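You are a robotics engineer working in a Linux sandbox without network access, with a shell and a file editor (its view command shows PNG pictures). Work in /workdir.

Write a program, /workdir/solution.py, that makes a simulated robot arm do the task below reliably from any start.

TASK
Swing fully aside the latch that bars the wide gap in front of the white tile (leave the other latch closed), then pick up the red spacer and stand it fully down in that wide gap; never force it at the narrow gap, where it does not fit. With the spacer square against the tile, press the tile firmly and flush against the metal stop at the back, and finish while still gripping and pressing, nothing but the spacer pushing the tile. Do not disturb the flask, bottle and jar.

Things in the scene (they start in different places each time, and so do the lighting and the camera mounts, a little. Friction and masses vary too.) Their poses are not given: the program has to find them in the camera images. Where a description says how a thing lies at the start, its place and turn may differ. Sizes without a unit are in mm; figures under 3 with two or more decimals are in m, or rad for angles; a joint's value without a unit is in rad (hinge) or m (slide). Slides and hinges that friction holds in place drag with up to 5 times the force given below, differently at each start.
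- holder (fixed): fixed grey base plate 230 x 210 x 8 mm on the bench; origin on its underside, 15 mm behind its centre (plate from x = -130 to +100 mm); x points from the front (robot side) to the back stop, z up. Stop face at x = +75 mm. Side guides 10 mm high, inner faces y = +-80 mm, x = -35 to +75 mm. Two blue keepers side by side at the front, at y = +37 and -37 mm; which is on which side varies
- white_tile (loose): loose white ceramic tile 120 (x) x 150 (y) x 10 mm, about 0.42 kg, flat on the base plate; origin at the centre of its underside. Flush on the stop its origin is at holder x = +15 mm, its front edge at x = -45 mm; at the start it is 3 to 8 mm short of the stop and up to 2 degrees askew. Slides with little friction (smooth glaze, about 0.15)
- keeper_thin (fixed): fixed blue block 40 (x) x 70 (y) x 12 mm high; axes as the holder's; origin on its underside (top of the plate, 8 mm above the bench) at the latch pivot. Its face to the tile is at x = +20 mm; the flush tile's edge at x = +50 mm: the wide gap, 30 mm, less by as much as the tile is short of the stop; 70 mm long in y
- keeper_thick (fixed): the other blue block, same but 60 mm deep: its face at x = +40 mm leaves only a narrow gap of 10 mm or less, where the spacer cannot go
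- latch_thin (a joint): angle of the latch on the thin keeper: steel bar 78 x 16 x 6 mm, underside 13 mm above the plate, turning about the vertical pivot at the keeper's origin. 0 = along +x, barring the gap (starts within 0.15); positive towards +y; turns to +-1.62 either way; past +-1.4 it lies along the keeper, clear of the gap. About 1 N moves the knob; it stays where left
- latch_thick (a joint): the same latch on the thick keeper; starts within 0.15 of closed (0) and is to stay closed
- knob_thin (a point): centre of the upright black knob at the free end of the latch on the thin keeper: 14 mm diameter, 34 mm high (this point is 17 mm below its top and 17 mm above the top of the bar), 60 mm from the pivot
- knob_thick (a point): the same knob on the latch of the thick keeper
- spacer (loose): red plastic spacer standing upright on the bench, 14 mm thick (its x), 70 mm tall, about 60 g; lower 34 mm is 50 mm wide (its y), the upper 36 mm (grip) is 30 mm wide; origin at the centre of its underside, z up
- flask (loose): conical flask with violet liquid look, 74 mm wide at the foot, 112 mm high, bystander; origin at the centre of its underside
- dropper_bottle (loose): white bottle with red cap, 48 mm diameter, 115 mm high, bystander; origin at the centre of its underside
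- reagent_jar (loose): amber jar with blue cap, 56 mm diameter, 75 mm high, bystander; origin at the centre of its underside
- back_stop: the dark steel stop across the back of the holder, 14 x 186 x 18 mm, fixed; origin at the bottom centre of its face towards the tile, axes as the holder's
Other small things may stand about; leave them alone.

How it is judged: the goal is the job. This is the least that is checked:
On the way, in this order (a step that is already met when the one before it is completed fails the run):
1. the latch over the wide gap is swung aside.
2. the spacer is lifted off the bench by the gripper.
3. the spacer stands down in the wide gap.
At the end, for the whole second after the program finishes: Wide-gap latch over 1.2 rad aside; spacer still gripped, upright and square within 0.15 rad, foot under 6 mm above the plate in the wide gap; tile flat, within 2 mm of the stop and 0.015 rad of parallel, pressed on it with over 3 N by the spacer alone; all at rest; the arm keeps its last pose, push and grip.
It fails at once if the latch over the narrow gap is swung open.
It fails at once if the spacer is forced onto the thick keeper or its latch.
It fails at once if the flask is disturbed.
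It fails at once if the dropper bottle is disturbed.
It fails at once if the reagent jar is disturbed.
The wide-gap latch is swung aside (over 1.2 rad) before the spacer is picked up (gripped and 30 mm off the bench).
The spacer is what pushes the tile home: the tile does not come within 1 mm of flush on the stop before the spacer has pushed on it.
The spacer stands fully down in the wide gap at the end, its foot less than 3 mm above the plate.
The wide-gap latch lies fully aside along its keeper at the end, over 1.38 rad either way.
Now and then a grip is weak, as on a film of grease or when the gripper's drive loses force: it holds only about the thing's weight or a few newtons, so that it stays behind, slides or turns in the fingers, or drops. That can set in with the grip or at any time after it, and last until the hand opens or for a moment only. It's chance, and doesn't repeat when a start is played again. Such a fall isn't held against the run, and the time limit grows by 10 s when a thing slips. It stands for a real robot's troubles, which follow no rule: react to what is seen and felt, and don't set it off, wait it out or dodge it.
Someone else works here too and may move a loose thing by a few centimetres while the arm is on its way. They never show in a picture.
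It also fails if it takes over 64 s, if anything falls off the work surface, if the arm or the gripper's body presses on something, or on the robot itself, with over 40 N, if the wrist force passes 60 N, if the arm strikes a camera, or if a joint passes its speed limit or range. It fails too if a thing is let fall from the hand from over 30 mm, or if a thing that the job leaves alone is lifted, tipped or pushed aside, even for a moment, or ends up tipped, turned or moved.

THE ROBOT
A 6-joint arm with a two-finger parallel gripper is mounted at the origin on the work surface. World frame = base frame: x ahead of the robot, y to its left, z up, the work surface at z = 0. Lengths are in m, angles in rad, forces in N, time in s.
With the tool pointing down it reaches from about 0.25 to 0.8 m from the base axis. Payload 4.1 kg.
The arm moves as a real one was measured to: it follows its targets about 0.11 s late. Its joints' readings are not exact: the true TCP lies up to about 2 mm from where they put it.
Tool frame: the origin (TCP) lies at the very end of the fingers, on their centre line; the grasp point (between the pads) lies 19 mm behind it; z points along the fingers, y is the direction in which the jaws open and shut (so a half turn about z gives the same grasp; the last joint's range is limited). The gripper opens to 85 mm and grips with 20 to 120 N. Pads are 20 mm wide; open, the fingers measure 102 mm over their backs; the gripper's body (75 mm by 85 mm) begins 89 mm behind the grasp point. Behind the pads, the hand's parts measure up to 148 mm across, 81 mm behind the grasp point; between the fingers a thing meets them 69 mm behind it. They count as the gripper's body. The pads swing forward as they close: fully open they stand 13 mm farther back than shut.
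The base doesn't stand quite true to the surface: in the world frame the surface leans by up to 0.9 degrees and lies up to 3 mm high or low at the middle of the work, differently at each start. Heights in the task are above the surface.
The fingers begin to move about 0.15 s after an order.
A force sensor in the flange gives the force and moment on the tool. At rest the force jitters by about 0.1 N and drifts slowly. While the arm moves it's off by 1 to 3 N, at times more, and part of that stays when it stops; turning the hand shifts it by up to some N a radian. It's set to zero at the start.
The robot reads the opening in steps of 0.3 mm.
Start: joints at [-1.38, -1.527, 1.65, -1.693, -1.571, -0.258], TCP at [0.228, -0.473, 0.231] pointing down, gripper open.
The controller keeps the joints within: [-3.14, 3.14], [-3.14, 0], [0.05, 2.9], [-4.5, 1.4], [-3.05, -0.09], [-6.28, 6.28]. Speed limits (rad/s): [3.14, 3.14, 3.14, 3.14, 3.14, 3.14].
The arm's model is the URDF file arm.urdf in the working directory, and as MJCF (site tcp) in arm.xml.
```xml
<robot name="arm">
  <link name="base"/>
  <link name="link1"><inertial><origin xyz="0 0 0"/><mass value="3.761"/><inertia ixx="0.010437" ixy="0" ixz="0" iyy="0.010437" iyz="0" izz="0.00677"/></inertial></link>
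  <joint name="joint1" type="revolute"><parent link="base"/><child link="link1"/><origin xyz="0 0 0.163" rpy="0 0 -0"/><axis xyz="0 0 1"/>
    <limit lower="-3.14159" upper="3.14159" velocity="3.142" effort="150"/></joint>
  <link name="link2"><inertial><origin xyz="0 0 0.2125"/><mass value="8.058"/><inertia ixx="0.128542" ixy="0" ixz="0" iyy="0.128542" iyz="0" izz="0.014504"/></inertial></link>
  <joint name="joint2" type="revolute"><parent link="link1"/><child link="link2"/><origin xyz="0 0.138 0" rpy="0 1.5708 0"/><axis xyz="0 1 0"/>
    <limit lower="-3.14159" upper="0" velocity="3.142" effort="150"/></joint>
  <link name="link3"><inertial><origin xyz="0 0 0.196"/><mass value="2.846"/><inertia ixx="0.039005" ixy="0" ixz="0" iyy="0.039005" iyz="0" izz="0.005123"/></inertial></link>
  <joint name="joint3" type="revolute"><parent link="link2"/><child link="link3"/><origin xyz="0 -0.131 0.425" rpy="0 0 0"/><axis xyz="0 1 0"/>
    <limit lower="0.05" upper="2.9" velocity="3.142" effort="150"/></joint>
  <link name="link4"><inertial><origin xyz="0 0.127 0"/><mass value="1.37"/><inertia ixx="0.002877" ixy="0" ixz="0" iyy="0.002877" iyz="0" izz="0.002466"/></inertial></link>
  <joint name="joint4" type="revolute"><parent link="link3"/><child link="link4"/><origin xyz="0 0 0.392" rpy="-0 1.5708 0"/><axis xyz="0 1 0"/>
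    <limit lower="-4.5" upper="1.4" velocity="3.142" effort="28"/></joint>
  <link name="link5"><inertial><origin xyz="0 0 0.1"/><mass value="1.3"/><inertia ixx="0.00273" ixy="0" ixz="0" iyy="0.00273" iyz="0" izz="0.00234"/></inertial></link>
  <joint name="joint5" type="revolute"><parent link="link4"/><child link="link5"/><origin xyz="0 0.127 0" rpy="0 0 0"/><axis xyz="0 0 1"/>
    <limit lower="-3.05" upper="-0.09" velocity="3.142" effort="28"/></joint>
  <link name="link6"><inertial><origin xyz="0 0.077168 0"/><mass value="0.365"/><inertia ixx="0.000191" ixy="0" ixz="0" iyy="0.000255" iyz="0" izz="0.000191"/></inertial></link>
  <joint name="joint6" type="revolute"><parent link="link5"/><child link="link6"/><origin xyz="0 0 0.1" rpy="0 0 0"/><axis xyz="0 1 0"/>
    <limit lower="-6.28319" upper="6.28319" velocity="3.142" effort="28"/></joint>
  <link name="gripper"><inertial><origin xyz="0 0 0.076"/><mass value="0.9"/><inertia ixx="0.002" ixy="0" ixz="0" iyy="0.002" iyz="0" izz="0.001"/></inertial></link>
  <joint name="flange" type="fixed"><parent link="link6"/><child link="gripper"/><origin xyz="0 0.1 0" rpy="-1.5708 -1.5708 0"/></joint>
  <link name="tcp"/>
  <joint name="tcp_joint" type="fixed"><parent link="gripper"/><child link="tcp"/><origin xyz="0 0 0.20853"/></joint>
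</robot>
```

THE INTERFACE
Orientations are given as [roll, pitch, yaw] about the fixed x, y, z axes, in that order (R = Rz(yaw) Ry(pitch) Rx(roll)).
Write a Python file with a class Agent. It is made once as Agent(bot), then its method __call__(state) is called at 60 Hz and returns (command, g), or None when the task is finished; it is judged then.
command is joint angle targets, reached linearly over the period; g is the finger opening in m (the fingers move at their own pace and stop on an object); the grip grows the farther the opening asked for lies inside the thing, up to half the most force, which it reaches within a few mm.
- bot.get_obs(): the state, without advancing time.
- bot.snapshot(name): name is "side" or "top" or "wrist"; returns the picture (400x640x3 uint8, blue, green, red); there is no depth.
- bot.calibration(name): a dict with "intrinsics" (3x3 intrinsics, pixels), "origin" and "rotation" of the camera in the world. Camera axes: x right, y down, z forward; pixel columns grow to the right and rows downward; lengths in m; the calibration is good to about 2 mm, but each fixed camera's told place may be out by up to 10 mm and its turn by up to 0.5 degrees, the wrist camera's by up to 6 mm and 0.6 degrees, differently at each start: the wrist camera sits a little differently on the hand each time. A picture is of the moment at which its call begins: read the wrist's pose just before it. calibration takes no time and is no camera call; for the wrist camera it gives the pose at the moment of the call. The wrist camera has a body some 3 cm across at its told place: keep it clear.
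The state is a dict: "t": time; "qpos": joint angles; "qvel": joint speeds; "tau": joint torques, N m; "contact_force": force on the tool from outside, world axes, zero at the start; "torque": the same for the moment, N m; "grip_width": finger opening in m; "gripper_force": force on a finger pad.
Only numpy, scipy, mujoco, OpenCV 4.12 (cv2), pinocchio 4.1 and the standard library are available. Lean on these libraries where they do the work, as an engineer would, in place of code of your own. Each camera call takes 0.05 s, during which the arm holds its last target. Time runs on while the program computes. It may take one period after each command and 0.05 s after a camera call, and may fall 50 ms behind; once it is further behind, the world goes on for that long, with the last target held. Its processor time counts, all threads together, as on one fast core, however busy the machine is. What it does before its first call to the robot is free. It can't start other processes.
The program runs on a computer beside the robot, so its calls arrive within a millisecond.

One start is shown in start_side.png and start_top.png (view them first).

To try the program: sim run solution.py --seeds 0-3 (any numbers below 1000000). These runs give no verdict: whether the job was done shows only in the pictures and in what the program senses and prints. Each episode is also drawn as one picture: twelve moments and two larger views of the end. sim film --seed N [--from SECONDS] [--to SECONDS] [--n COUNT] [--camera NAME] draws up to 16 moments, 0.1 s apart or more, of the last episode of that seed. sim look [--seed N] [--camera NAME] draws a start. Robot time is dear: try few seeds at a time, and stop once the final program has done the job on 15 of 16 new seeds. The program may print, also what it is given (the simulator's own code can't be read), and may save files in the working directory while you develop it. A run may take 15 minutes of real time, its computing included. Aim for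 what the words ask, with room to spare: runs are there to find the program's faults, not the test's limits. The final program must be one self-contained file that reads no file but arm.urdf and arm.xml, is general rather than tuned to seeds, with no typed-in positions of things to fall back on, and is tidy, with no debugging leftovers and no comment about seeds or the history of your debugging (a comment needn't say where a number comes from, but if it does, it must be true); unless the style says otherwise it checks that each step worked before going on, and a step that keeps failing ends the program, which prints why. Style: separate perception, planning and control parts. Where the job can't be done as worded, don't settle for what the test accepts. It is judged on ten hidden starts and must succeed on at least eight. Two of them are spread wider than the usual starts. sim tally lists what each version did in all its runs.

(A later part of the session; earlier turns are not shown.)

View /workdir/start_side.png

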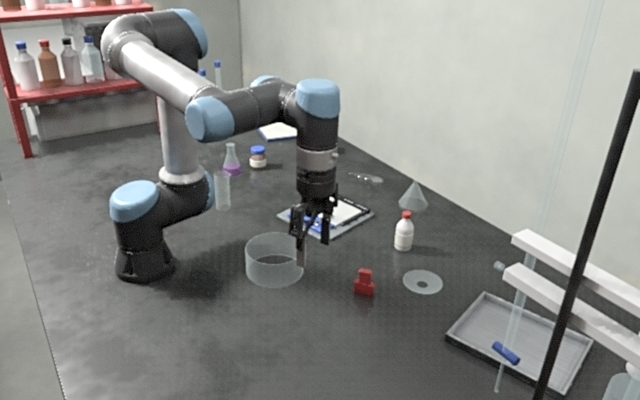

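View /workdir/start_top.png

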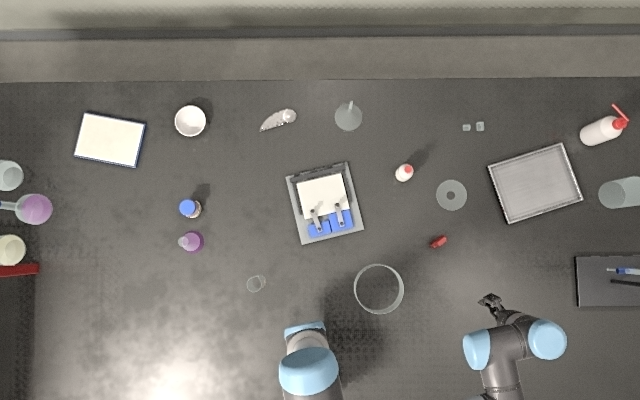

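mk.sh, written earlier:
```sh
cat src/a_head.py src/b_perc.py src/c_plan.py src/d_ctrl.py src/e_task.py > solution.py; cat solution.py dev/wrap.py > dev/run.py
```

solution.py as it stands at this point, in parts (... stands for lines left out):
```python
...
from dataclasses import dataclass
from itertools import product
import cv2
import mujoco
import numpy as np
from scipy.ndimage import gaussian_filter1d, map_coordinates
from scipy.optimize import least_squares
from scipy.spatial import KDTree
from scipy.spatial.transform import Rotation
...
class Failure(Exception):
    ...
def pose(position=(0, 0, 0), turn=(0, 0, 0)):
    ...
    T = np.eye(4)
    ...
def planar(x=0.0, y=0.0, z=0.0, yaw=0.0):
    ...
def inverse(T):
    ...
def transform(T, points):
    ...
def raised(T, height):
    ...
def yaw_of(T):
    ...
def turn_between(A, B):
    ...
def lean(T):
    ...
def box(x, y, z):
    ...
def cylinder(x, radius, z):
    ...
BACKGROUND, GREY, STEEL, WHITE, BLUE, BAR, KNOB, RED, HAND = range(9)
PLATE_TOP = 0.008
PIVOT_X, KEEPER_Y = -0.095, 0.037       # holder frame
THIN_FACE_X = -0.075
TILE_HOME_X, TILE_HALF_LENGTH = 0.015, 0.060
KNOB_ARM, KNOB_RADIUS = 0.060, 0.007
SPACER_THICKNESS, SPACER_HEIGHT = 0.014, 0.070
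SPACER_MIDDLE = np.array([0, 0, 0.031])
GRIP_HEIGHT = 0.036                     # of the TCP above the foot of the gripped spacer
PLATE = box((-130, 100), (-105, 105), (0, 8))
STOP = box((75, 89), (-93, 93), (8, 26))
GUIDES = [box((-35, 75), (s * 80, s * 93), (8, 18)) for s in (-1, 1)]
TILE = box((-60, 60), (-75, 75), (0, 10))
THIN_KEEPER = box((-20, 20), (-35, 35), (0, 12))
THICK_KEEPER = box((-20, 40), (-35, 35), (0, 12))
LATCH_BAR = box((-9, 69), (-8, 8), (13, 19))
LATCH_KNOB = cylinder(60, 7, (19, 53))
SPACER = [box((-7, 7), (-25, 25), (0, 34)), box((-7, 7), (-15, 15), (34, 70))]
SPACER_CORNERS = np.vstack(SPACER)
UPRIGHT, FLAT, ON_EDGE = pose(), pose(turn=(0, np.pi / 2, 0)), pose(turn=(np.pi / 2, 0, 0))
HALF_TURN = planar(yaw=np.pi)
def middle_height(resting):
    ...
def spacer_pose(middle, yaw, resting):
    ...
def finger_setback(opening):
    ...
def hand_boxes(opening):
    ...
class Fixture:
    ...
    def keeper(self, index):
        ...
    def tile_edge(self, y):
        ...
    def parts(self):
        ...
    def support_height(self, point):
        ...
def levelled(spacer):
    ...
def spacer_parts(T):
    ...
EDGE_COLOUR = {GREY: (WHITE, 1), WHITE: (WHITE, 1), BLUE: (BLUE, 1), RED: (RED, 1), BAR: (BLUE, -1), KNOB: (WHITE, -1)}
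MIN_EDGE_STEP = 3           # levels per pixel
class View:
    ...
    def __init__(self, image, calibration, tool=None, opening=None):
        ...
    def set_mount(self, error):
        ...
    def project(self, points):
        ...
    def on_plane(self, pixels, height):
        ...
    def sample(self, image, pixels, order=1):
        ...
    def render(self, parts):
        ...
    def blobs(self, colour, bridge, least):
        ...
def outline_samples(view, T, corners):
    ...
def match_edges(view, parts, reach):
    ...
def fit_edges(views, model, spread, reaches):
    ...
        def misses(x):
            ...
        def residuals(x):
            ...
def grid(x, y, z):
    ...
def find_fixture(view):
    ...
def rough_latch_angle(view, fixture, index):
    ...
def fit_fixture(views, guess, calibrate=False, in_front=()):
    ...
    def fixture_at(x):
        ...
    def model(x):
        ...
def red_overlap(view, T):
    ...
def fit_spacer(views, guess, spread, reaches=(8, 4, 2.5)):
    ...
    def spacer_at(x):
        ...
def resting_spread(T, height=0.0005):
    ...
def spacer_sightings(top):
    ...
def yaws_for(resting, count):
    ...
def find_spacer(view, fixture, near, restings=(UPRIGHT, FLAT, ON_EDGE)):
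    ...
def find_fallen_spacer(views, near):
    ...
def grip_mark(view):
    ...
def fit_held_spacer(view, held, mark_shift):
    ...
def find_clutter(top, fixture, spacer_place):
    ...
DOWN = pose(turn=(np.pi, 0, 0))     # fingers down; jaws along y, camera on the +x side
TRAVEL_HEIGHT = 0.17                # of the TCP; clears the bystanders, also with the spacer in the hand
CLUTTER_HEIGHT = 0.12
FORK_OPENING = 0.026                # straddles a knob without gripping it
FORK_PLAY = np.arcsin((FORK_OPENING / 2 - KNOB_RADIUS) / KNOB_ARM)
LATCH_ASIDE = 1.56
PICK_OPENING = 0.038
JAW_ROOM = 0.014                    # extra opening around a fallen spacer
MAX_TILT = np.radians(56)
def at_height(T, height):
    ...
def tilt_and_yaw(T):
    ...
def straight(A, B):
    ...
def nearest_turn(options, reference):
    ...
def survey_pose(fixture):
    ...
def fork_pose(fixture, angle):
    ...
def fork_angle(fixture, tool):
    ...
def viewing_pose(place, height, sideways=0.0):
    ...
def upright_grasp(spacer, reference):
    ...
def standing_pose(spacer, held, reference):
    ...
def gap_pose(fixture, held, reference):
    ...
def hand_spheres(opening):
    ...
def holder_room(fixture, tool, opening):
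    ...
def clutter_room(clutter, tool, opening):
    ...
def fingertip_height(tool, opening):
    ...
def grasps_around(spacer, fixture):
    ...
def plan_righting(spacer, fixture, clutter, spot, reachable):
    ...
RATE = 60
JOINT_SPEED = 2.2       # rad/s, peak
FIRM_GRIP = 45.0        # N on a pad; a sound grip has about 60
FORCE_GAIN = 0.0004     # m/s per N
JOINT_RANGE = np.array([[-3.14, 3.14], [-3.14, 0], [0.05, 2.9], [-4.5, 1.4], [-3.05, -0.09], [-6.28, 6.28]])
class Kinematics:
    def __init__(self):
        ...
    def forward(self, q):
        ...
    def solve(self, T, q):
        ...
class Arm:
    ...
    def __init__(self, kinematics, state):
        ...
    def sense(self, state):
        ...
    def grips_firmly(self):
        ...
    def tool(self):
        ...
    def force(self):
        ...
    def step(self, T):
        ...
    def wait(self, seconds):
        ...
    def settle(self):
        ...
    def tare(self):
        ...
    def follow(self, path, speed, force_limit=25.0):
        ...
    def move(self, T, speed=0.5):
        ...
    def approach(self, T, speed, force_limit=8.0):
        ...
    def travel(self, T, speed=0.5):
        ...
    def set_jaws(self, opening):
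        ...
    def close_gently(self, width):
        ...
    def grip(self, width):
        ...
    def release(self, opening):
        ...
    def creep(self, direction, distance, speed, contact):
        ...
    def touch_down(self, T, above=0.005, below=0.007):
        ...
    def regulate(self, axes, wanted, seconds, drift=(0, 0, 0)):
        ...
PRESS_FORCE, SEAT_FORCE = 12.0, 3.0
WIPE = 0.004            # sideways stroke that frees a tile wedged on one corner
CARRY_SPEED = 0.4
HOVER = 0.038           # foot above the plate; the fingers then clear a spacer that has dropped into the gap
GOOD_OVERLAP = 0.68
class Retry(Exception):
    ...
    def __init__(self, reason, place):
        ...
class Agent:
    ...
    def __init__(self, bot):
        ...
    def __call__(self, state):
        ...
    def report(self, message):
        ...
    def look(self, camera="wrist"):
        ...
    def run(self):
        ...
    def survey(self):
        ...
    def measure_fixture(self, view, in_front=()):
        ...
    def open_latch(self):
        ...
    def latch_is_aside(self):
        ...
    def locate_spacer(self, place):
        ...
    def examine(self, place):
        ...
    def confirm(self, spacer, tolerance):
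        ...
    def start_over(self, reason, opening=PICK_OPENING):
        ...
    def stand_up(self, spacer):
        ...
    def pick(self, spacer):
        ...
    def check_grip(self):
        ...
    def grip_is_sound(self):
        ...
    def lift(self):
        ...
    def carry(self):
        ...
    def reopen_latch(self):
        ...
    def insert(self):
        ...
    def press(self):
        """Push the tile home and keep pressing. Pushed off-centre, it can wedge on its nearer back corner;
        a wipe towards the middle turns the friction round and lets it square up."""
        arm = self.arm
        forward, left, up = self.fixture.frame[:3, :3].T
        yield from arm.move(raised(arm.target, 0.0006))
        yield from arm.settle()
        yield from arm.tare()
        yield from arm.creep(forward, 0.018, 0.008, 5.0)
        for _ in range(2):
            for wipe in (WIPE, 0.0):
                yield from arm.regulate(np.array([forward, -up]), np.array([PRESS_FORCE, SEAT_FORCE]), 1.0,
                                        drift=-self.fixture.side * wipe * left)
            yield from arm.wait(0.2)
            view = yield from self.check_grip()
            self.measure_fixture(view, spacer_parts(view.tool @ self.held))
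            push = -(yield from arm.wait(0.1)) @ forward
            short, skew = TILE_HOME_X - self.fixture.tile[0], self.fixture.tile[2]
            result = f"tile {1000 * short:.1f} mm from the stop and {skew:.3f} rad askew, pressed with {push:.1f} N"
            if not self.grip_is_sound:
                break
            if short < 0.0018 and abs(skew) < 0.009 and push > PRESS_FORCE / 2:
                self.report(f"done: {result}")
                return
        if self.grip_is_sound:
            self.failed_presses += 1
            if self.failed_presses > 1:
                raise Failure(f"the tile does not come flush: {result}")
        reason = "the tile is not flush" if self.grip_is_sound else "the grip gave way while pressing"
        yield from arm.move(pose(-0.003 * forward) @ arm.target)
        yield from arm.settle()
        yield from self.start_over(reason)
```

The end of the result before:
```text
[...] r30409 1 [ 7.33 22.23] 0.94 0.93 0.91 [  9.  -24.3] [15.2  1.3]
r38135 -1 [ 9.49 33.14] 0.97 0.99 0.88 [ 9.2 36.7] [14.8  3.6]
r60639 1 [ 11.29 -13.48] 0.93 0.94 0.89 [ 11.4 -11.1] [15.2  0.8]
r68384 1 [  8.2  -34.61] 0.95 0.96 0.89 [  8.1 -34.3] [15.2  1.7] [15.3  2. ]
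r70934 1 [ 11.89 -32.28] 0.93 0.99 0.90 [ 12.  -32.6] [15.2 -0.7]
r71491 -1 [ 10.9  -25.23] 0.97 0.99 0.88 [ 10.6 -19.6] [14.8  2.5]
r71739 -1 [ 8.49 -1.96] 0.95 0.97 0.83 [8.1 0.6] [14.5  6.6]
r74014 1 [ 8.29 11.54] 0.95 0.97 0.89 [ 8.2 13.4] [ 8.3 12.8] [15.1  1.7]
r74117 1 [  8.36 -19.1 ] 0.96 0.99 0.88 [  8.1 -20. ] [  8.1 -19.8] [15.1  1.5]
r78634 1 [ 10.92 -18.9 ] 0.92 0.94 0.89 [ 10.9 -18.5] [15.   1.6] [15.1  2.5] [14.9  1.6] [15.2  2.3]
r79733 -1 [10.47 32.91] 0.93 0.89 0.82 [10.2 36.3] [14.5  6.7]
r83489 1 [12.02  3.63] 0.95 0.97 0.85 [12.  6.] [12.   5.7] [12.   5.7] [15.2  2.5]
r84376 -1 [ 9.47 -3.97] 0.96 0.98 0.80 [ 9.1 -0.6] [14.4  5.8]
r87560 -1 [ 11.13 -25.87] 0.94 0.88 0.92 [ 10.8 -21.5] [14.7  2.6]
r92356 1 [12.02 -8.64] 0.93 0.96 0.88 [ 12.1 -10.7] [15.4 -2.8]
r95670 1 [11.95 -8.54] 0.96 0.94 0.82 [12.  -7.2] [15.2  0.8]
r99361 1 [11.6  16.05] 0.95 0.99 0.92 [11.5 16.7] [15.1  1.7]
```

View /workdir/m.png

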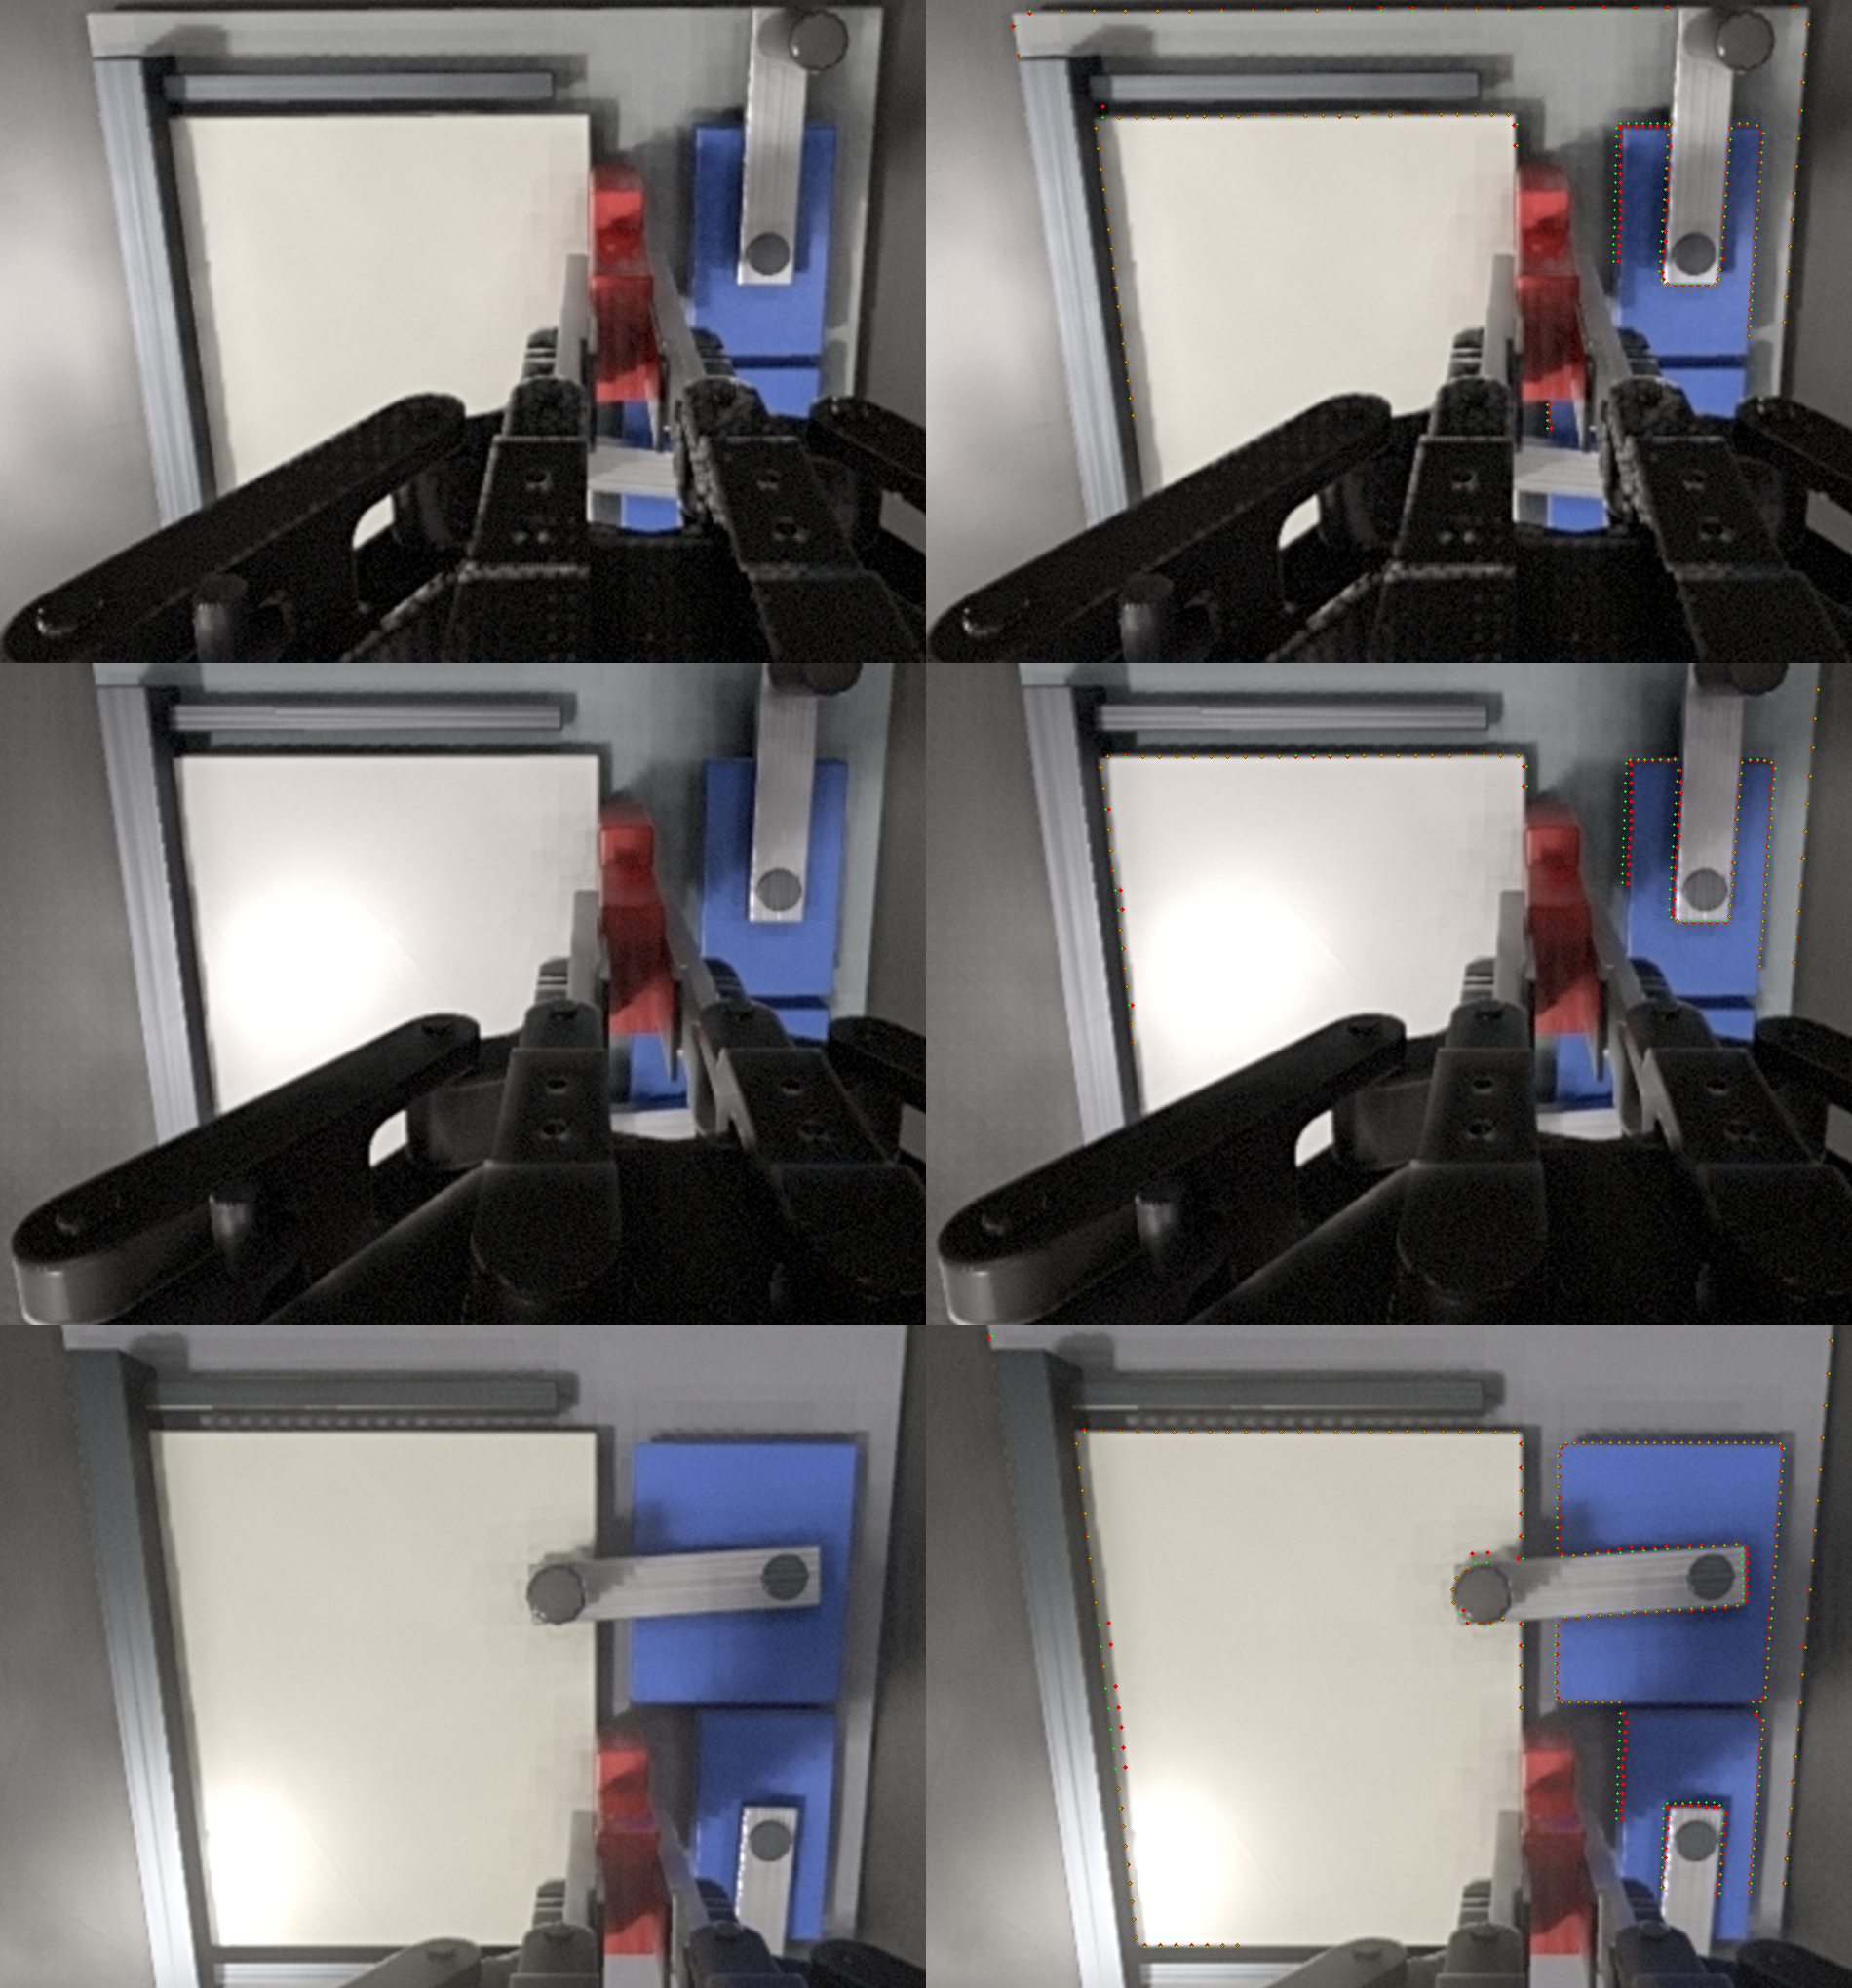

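```bash
cd /workdir; sed -i 's/abs(skew) < 0.009/abs(skew) < 0.01/' src/e_task.py; sh mk.sh; awk 'length>120{print FILENAME": "FNR}' solution.py; sim run solution.py --seeds 3000-3007 | grep -v drawn
```

```text
seed 3000: ran (25.53 s, 0.1 s of it while the program computed)
  peaks (forces smoothed over 0.04 s; joint_speed as a share of its limit): {'wrist_N': 12.15, 'joint_speed': 0.68}; upsets: ['spacer was moved 17 mm at 1.2 s']
  printed:
      8.8 s  latch aside at 1.55 rad
     19.9 s  spacer down in the wide gap
     24.2 s  done: tile 0.1 mm from the stop and 0.002 rad askew, pressed with 11.5 N
seed 3001: ran (27.24 s, 0.11 s of it while the program computed)
  peaks (forces smoothed over 0.04 s; joint_speed as a share of its limit): {'wrist_N': 12.46, 'joint_speed': 0.69}
  printed:
     10.0 s  latch aside at -1.58 rad
     21.9 s  spacer down in the wide gap
     25.9 s  done: tile 0.4 mm from the stop and 0.004 rad askew, pressed with 11.7 N
seed 3002: ran (28.08 s, 0.1 s of it while the program computed)
  peaks (forces smoothed over 0.04 s; joint_speed as a share of its limit): {'wrist_N': 12.81, 'joint_speed': 0.69}
  printed:
     10.8 s  latch aside at -1.57 rad
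     22.7 s  spacer down in the wide gap
     26.8 s  done: tile 0.3 mm from the stop and 0.007 rad askew, pressed with 11.8 N
seed 3003: ran (36.91 s, 0.12 s of it while the program computed)
  peaks (forces smoothed over 0.04 s; joint_speed as a share of its limit): {'wrist_N': 13.4, 'joint_speed': 0.69}
  printed:
     10.3 s  latch aside at -1.58 rad
     23.9 s  the grip gave way on the way to the gap; trying again
     31.4 s  spacer down in the wide gap
     35.6 s  done: tile 0.2 mm from the stop and 0.007 rad askew, pressed with 11.7 N
seed 3004: ran (28.36 s, 0.11 s of it while the program computed)
  peaks (forces smoothed over 0.04 s; joint_speed as a share of its limit): {'wrist_N': 11.88, 'joint_speed': 0.69}
  printed:
      9.2 s  latch aside at 1.53 rad
     22.8 s  spacer down in the wide gap
     27.1 s  done: tile -0.2 mm from the stop and 0.003 rad askew, pressed with 11.7 N
seed 3005: ran (37.58 s, 0.11 s of it while the program computed)
  peaks (forces smoothed over 0.04 s; joint_speed as a share of its limit): {'wrist_N': 12.41, 'joint_speed': 0.69}; upsets: ['spacer was moved 35 mm at 11.3 s']
  printed:
      9.1 s  latch aside at 1.55 rad
     24.6 s  the grip gave way on the way to the gap; trying again
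     32.0 s  spacer down in the wide gap
     36.3 s  done: tile -0.0 mm from the stop and -0.004 rad askew, pressed with 11.5 N
seed 3006: ran (26.37 s, 0.1 s of it while the program computed)
  peaks (forces smoothed over 0.04 s; joint_speed as a share of its limit): {'wrist_N': 12.7, 'joint_speed': 0.69}; upsets: ['spacer was moved 27 mm at 10.3 s']
  printed:
      8.8 s  latch aside at 1.54 rad
     20.8 s  spacer down in the wide gap
     25.1 s  done: tile -0.1 mm from the stop and 0.000 rad askew, pressed with 11.6 N
seed 3007: ran (26.86 s, 0.21 s of it while the program computed)
  peaks (forces smoothed over 0.04 s; joint_speed as a share of its limit): {'wrist_N': 12.99, 'joint_speed': 0.69}; upsets: ['spacer was moved 22 mm at 10.6 s']
  printed:
      9.0 s  latch aside at 1.53 rad
     21.4 s  spacer down in the wide gap
     25.6 s  done: tile -0.3 mm from the stop and 0.002 rad askew, pressed with 11.4 N
8 run
```

```bash
cd /workdir; sim run solution.py --seeds 3008-3015 | grep -v drawn; python - <<'E'
import cv2,glob,numpy as np
I=[cv2.imread(sorted(glob.glob(f'pics/film_*_{s}.png'))[-1]) for s in range(3000,3016)]
cv2.imwrite('m.png',np.vstack([np.hstack([i[675:1050,40:520] for i in I[k:k+4]]) for k in range(0,16,4)]))
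cv2.imwrite('m2.png',np.vstack([np.hstack([i[740:1040,700:1100] for i in I[k:k+4]]) for k in range(0,16,4)]))
E
sim tally | tail -20
```

View /workdir/m.png

View /workdir/m2.png

```text
seed 3008: ran (28.95 s, 0.12 s of it while the program computed)
  peaks (forces smoothed over 0.04 s; joint_speed as a share of its limit): {'wrist_N': 12.28, 'joint_speed': 0.69}; upsets: ['spacer was moved 26 mm at 12.5 s']
  printed:
     10.6 s  latch aside at -1.57 rad
     23.4 s  spacer down in the wide gap
     27.6 s  done: tile 0.1 mm from the stop and 0.002 rad askew, pressed with 11.8 N
seed 3009: ran (28.48 s, 0.1 s of it while the program computed)
  peaks (forces smoothed over 0.04 s; joint_speed as a share of its limit): {'wrist_N': 11.64, 'joint_speed': 0.69}; upsets: ['spacer was moved 21 mm at 11.1 s']
  printed:
      9.1 s  latch aside at 1.55 rad
     23.1 s  spacer down in the wide gap
     27.2 s  done: tile 0.0 mm from the stop and 0.001 rad askew, pressed with 11.8 N
seed 3010: ran (25.94 s, 0.21 s of it while the program computed)
  peaks (forces smoothed over 0.04 s; joint_speed as a share of its limit): {'wrist_N': 12.82, 'joint_speed': 0.69}; upsets: ['spacer was moved 18 mm at 1.4 s']
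  printed:
      8.9 s  latch aside at 1.54 rad
     20.5 s  spacer down in the wide gap
     24.6 s  done: tile -0.2 mm from the stop and 0.003 rad askew, pressed with 11.7 N
seed 3011: ran (28.47 s, 0.12 s of it while the program computed)
  peaks (forces smoothed over 0.04 s; joint_speed as a share of its limit): {'wrist_N': 12.89, 'joint_speed': 0.69}; upsets: ['spacer was moved 27 mm at 0.6 s']
  printed:
     10.6 s  latch aside at -1.54 rad
     22.9 s  spacer down in the wide gap
     27.2 s  done: tile 0.2 mm from the stop and 0.005 rad askew, pressed with 11.9 N
seed 3012: ran (27.78 s, 0.1 s of it while the program computed)
  peaks (forces smoothed over 0.04 s; joint_speed as a share of its limit): {'wrist_N': 12.42, 'joint_speed': 0.69}
  printed:
     10.6 s  latch aside at -1.55 rad
     22.3 s  spacer down in the wide gap
     26.5 s  done: tile 0.2 mm from the stop and 0.002 rad askew, pressed with 11.7 N
seed 3013: ran (27.38 s, 0.1 s of it while the program computed)
  peaks (forces smoothed over 0.04 s; joint_speed as a share of its limit): {'wrist_N': 12.3, 'joint_speed': 0.69}
  printed:
     10.7 s  latch aside at -1.58 rad
     21.9 s  spacer down in the wide gap
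     26.1 s  done: tile 0.7 mm from the stop and 0.006 rad askew, pressed with 11.7 N
seed 3014: ran (35.25 s, 0.12 s of it while the program computed)
  peaks (forces smoothed over 0.04 s; joint_speed as a share of its limit): {'wrist_N': 12.66, 'joint_speed': 0.68}; upsets: ['spacer was moved 22 mm at 0.8 s']
  printed:
     10.7 s  latch aside at -1.53 rad
     18.6 s  the grip gave way on lifting; trying again
     29.6 s  spacer down in the wide gap
     34.0 s  done: tile 0.4 mm from the stop and 0.005 rad askew, pressed with 11.8 N
seed 3015: ran (27.9 s, 0.1 s of it while the program computed)
  peaks (forces smoothed over 0.04 s; joint_speed as a share of its limit): {'wrist_N': 12.92, 'joint_speed': 0.69}; upsets: ['spacer was moved 17 mm at 1.0 s']
  printed:
     10.6 s  latch aside at -1.58 rad
     22.4 s  spacer down in the wide gap
     26.6 s  done: tile 0.1 mm from the stop and 0.002 rad askew, pressed with 11.8 N
8 run
versions 1-2: 5 runs
version 3, dev/run.py: 2 runs, on seeds 0-1; peak wrist force 10 N, highest fall 0 mm, largest shift of a thing to be left alone 0 mm
version 4, dev/run.py: 8 runs, on seeds 2-9; peak wrist force 11 N, highest fall 0 mm, largest shift of a thing to be left alone 0 mm
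version 5, dev/run.py: 6 runs, on seeds 4-9; peak wrist force 16 N, highest fall 0 mm, largest shift of a thing to be left alone 0 mm
version 6, dev/rund.py: 6 runs, on seeds 10-15; peak wrist force 21 N, highest fall 101 mm, largest shift of a thing to be left alone 0 mm
version 7, dev/run.py: 3 runs, on seeds 14,126-127; peak wrist force 16 N, highest fall 0 mm, largest shift of a thing to be left alone 0 mm
version 8, dev/rund.py: 5 runs, on seeds 16-20; peak wrist force 68 N, highest fall 91 mm, largest shift of a thing to be left alone 0 mm
version 9, dev/rund.py: 3 runs, on seeds 16-18; peak wrist force 17 N, highest fall 100 mm, largest shift of a thing to be left alone 9 mm
version 10, dev/runl.py: 1 runs, on seeds 21; peak wrist force 12 N, highest fall 0 mm, largest shift of a thing to be left alone 0 mm
version 11, dev/rund.py: 1 runs, on seeds 17; peak wrist force 13 N, highest fall 88 mm, largest shift of a thing to be left alone 0 mm
version 12, solution.py: 8 runs, on seeds 2000-2007; peak wrist force 13 N, highest fall 0 mm, largest shift of a thing to be left alone 0 mm
version 13, dev/runs.py: 3 runs, on seeds 2001-2003; peak wrist force 13 N, highest fall 0 mm, largest shift of a thing to be left alone 0 mm
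version 14, solution.py as it stands: 16 runs, on seeds 3000-3015; peak wrist force 13 N, highest fall 0 mm, largest shift of a thing to be left alone 0 mm
```

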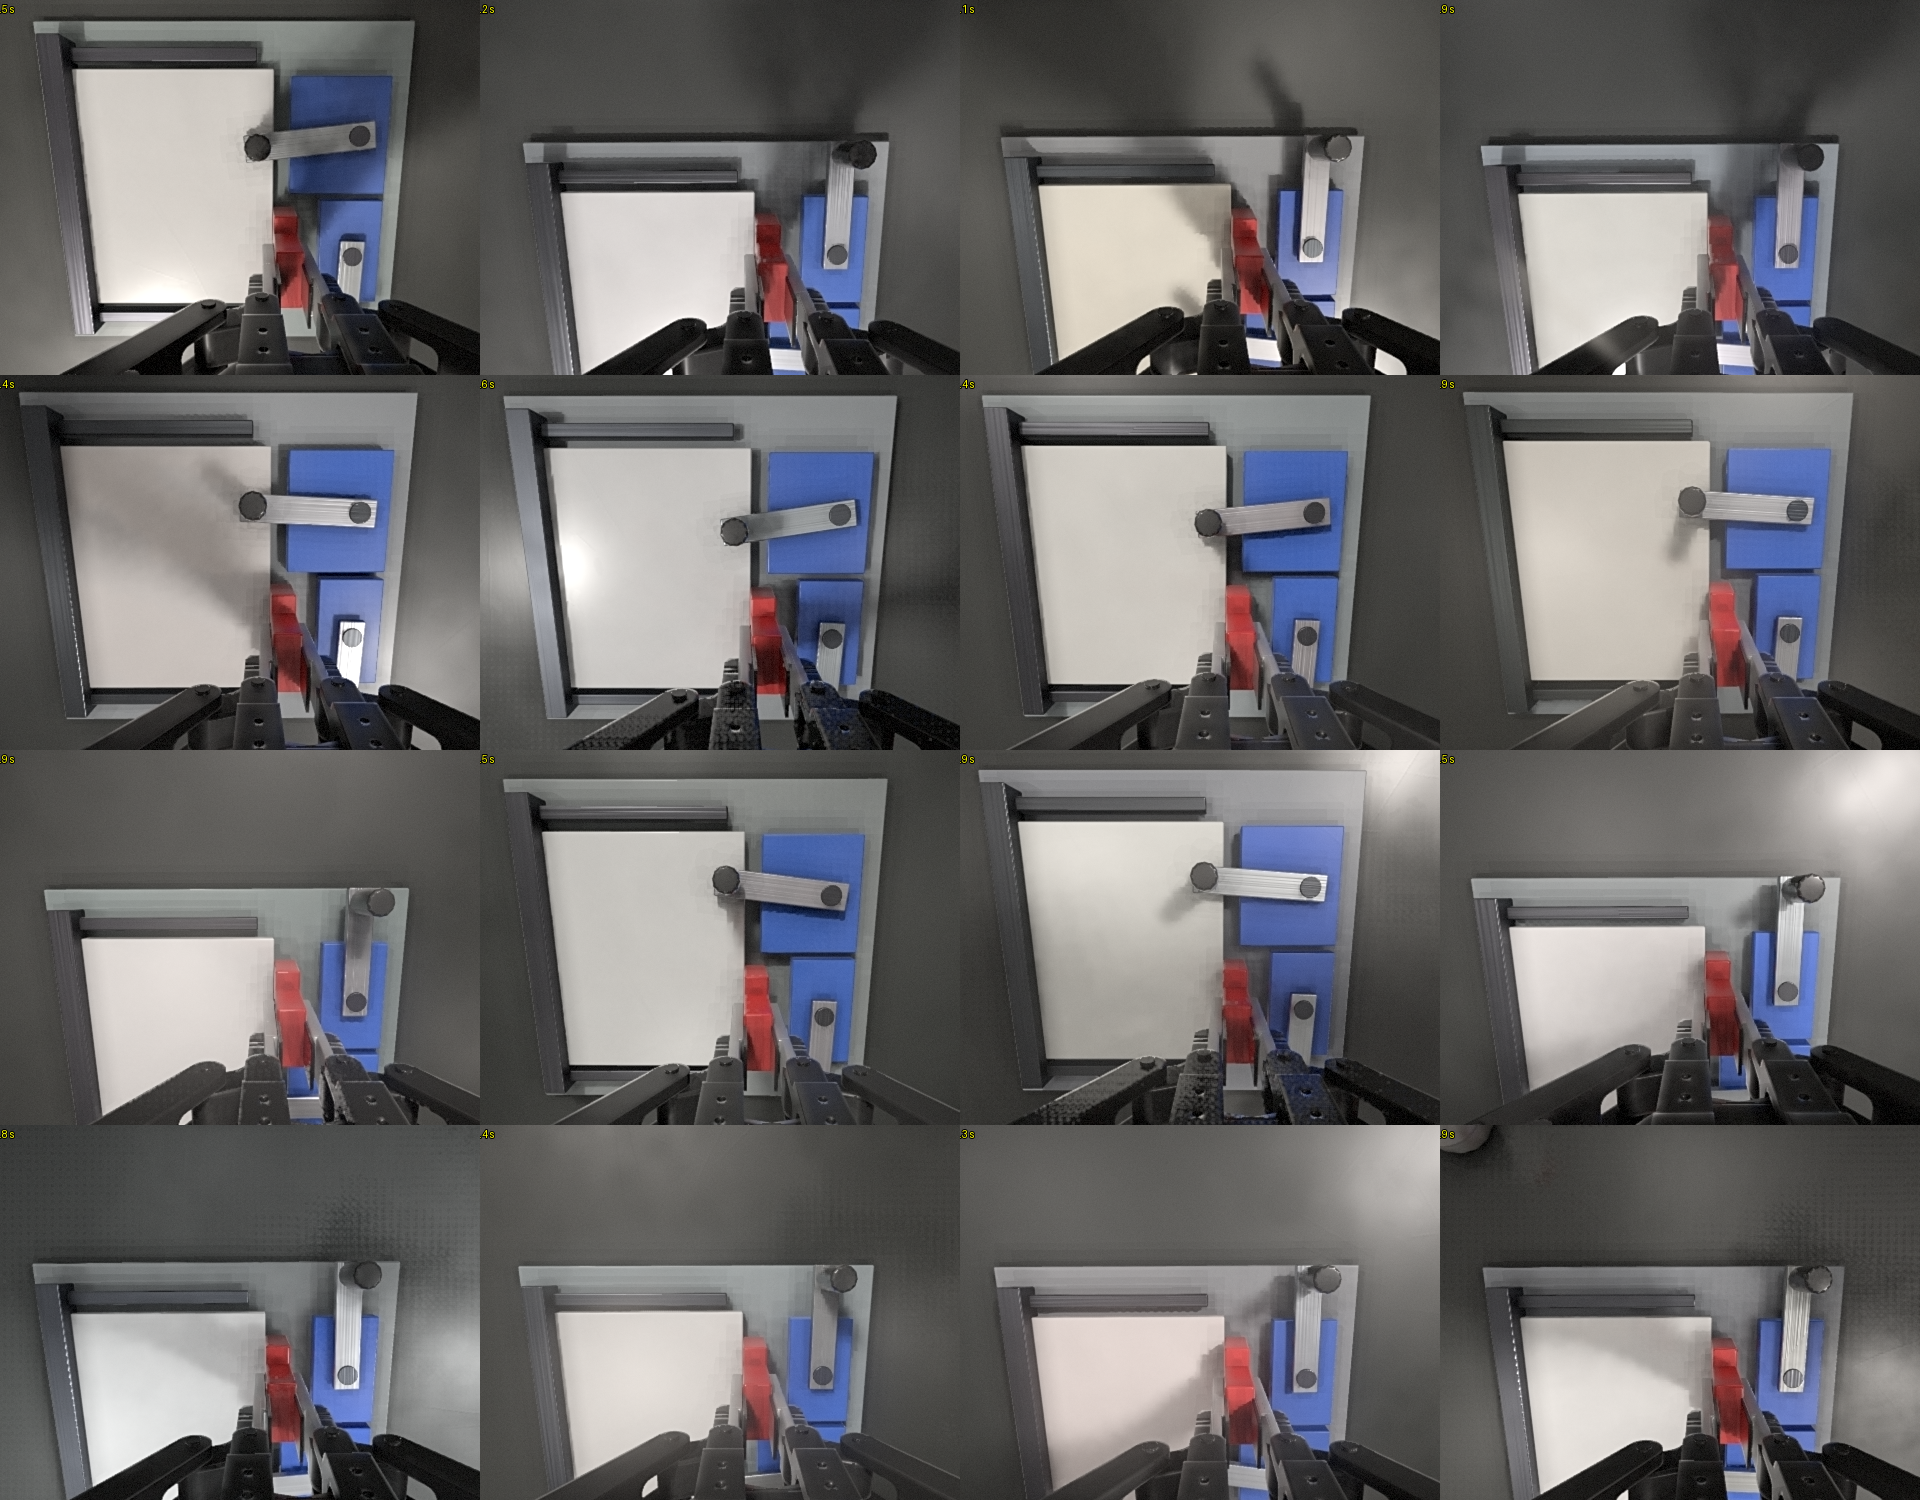

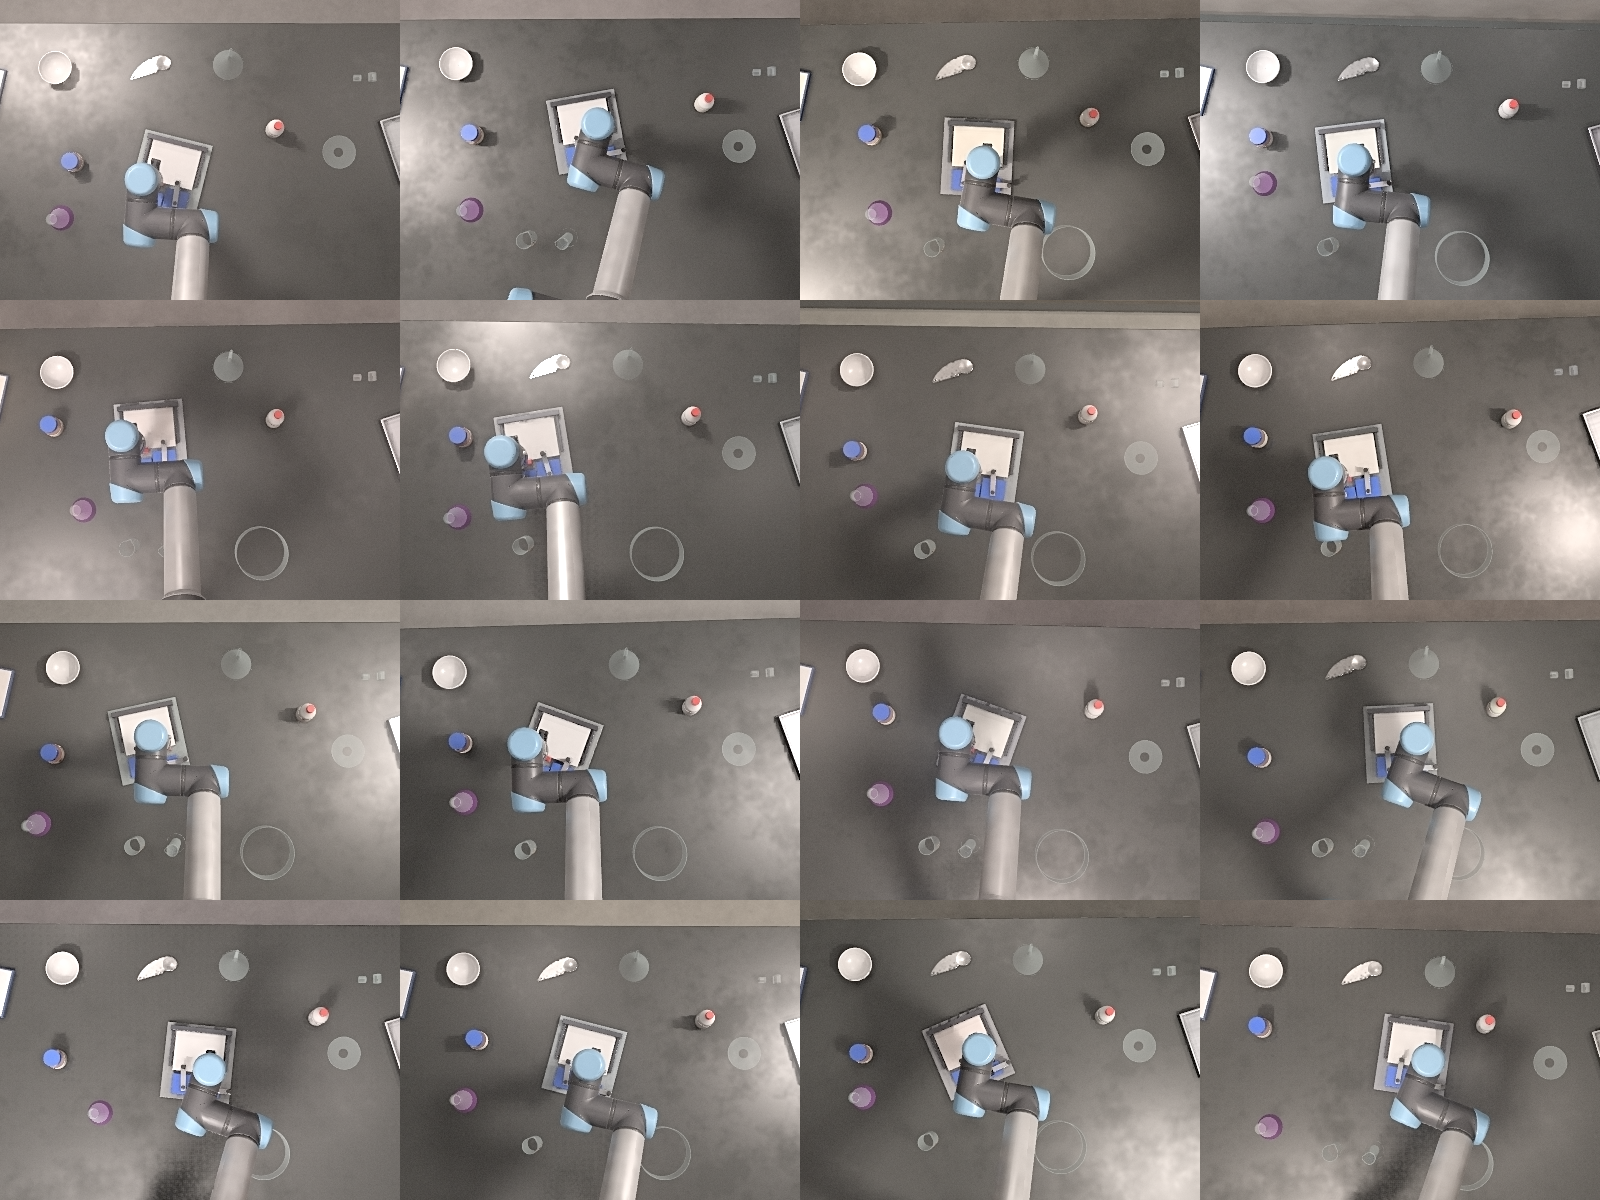

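```bash
cd /workdir; sed -i 's/^LO,HI=.*/LO,HI=0.05,0.95/' dev/drop.py; cat dev/run.py dev/drop.py > dev/rund.py; sim run dev/rund.py --seeds 30-32 | grep -v "find_\|plan_\|drawn\|    log"; sim tally | tail -2; python - <<'E'
import ast,re
s=open('solution.py').read();t=ast.parse(s)
names=[n.name for n in ast.walk(t) if isinstance(n,(ast.FunctionDef,ast.ClassDef))]+[n.id for n in ast.walk(t) if isinstance(n,ast.Name) and n.id.isupper()]
print('used once:',{n for n in names if len(re.findall(r'\b'+n+r'\b',s))<2},len(s.splitlines()))
E
grep -n -i "seed\|pickle\|open(\|print(" solution.py
```

```text
seed 30: stopped at 74.00 s: out of time (74.0 s, 2.06 s of it while the program computed)
  peaks (forces smoothed over 0.04 s; joint_speed as a share of its limit): {'wrist_N': 12.27, 'joint_speed': 0.7}
  printed:
      8.8 s  latch aside at 1.55 rad
    inject drop 17.25 [0.5051 0.0245 0.17  ]
     18.8 s  the spacer fell; trying again
     21.5 s  the spacer has to be stood up on the bench first
     28.7 s  no firm grip on the fallen spacer; trying again
     31.9 s  the spacer has to be stood up on the bench first
     47.2 s  the spacer has to be stood up on the bench first
     73.9 s  spacer down in the wide gap
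seed 31: ran (61.03 s, 1.14 s of it while the program computed)
  peaks (forces smoothed over 0.04 s; joint_speed as a share of its limit): {'wrist_N': 12.86, 'joint_speed': 0.69}; upsets: ['spacer was moved 18 mm at 1.3 s']
  printed:
     10.7 s  latch aside at -1.58 rad
    inject drop 18.4083 [ 0.5414 -0.0841  0.17  ]
     20.0 s  the spacer fell; trying again
     22.8 s  the spacer has to be stood up on the bench first
     29.5 s  no firm grip on the fallen spacer; trying again
     33.0 s  the spacer has to be stood up on the bench first
     55.4 s  spacer down in the wide gap
     59.7 s  done: tile 0.2 mm from the stop and 0.003 rad askew, pressed with 11.7 N
seed 32: ran (52.88 s, 0.77 s of it while the program computed)
  peaks (forces smoothed over 0.04 s; joint_speed as a share of its limit): {'wrist_N': 12.36, 'joint_speed': 0.69}
  printed:
      9.0 s  latch aside at 1.53 rad
    inject drop 17.85 [ 0.4532 -0.1351  0.17  ]
     19.7 s  the spacer fell; trying again
     22.2 s  the spacer has to be stood up on the bench first
     47.6 s  spacer down in the wide gap
     51.6 s  done: tile -0.2 mm from the stop and 0.001 rad askew, pressed with 11.5 N
3 run
version 14, solution.py as it stands: 16 runs, on seeds 3000-3015; peak wrist force 13 N, highest fall 0 mm, largest shift of a thing to be left alone 0 mm
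version 15, dev/rund.py: 3 runs, on seeds 30-32; peak wrist force 13 N, highest fall 93 mm, largest shift of a thing to be left alone 0 mm
used once: {'Agent', 'BACKGROUND', '__call__'} 1148
872:        print(f"{self.arm.state['t']:5.1f} s  {message}")
```

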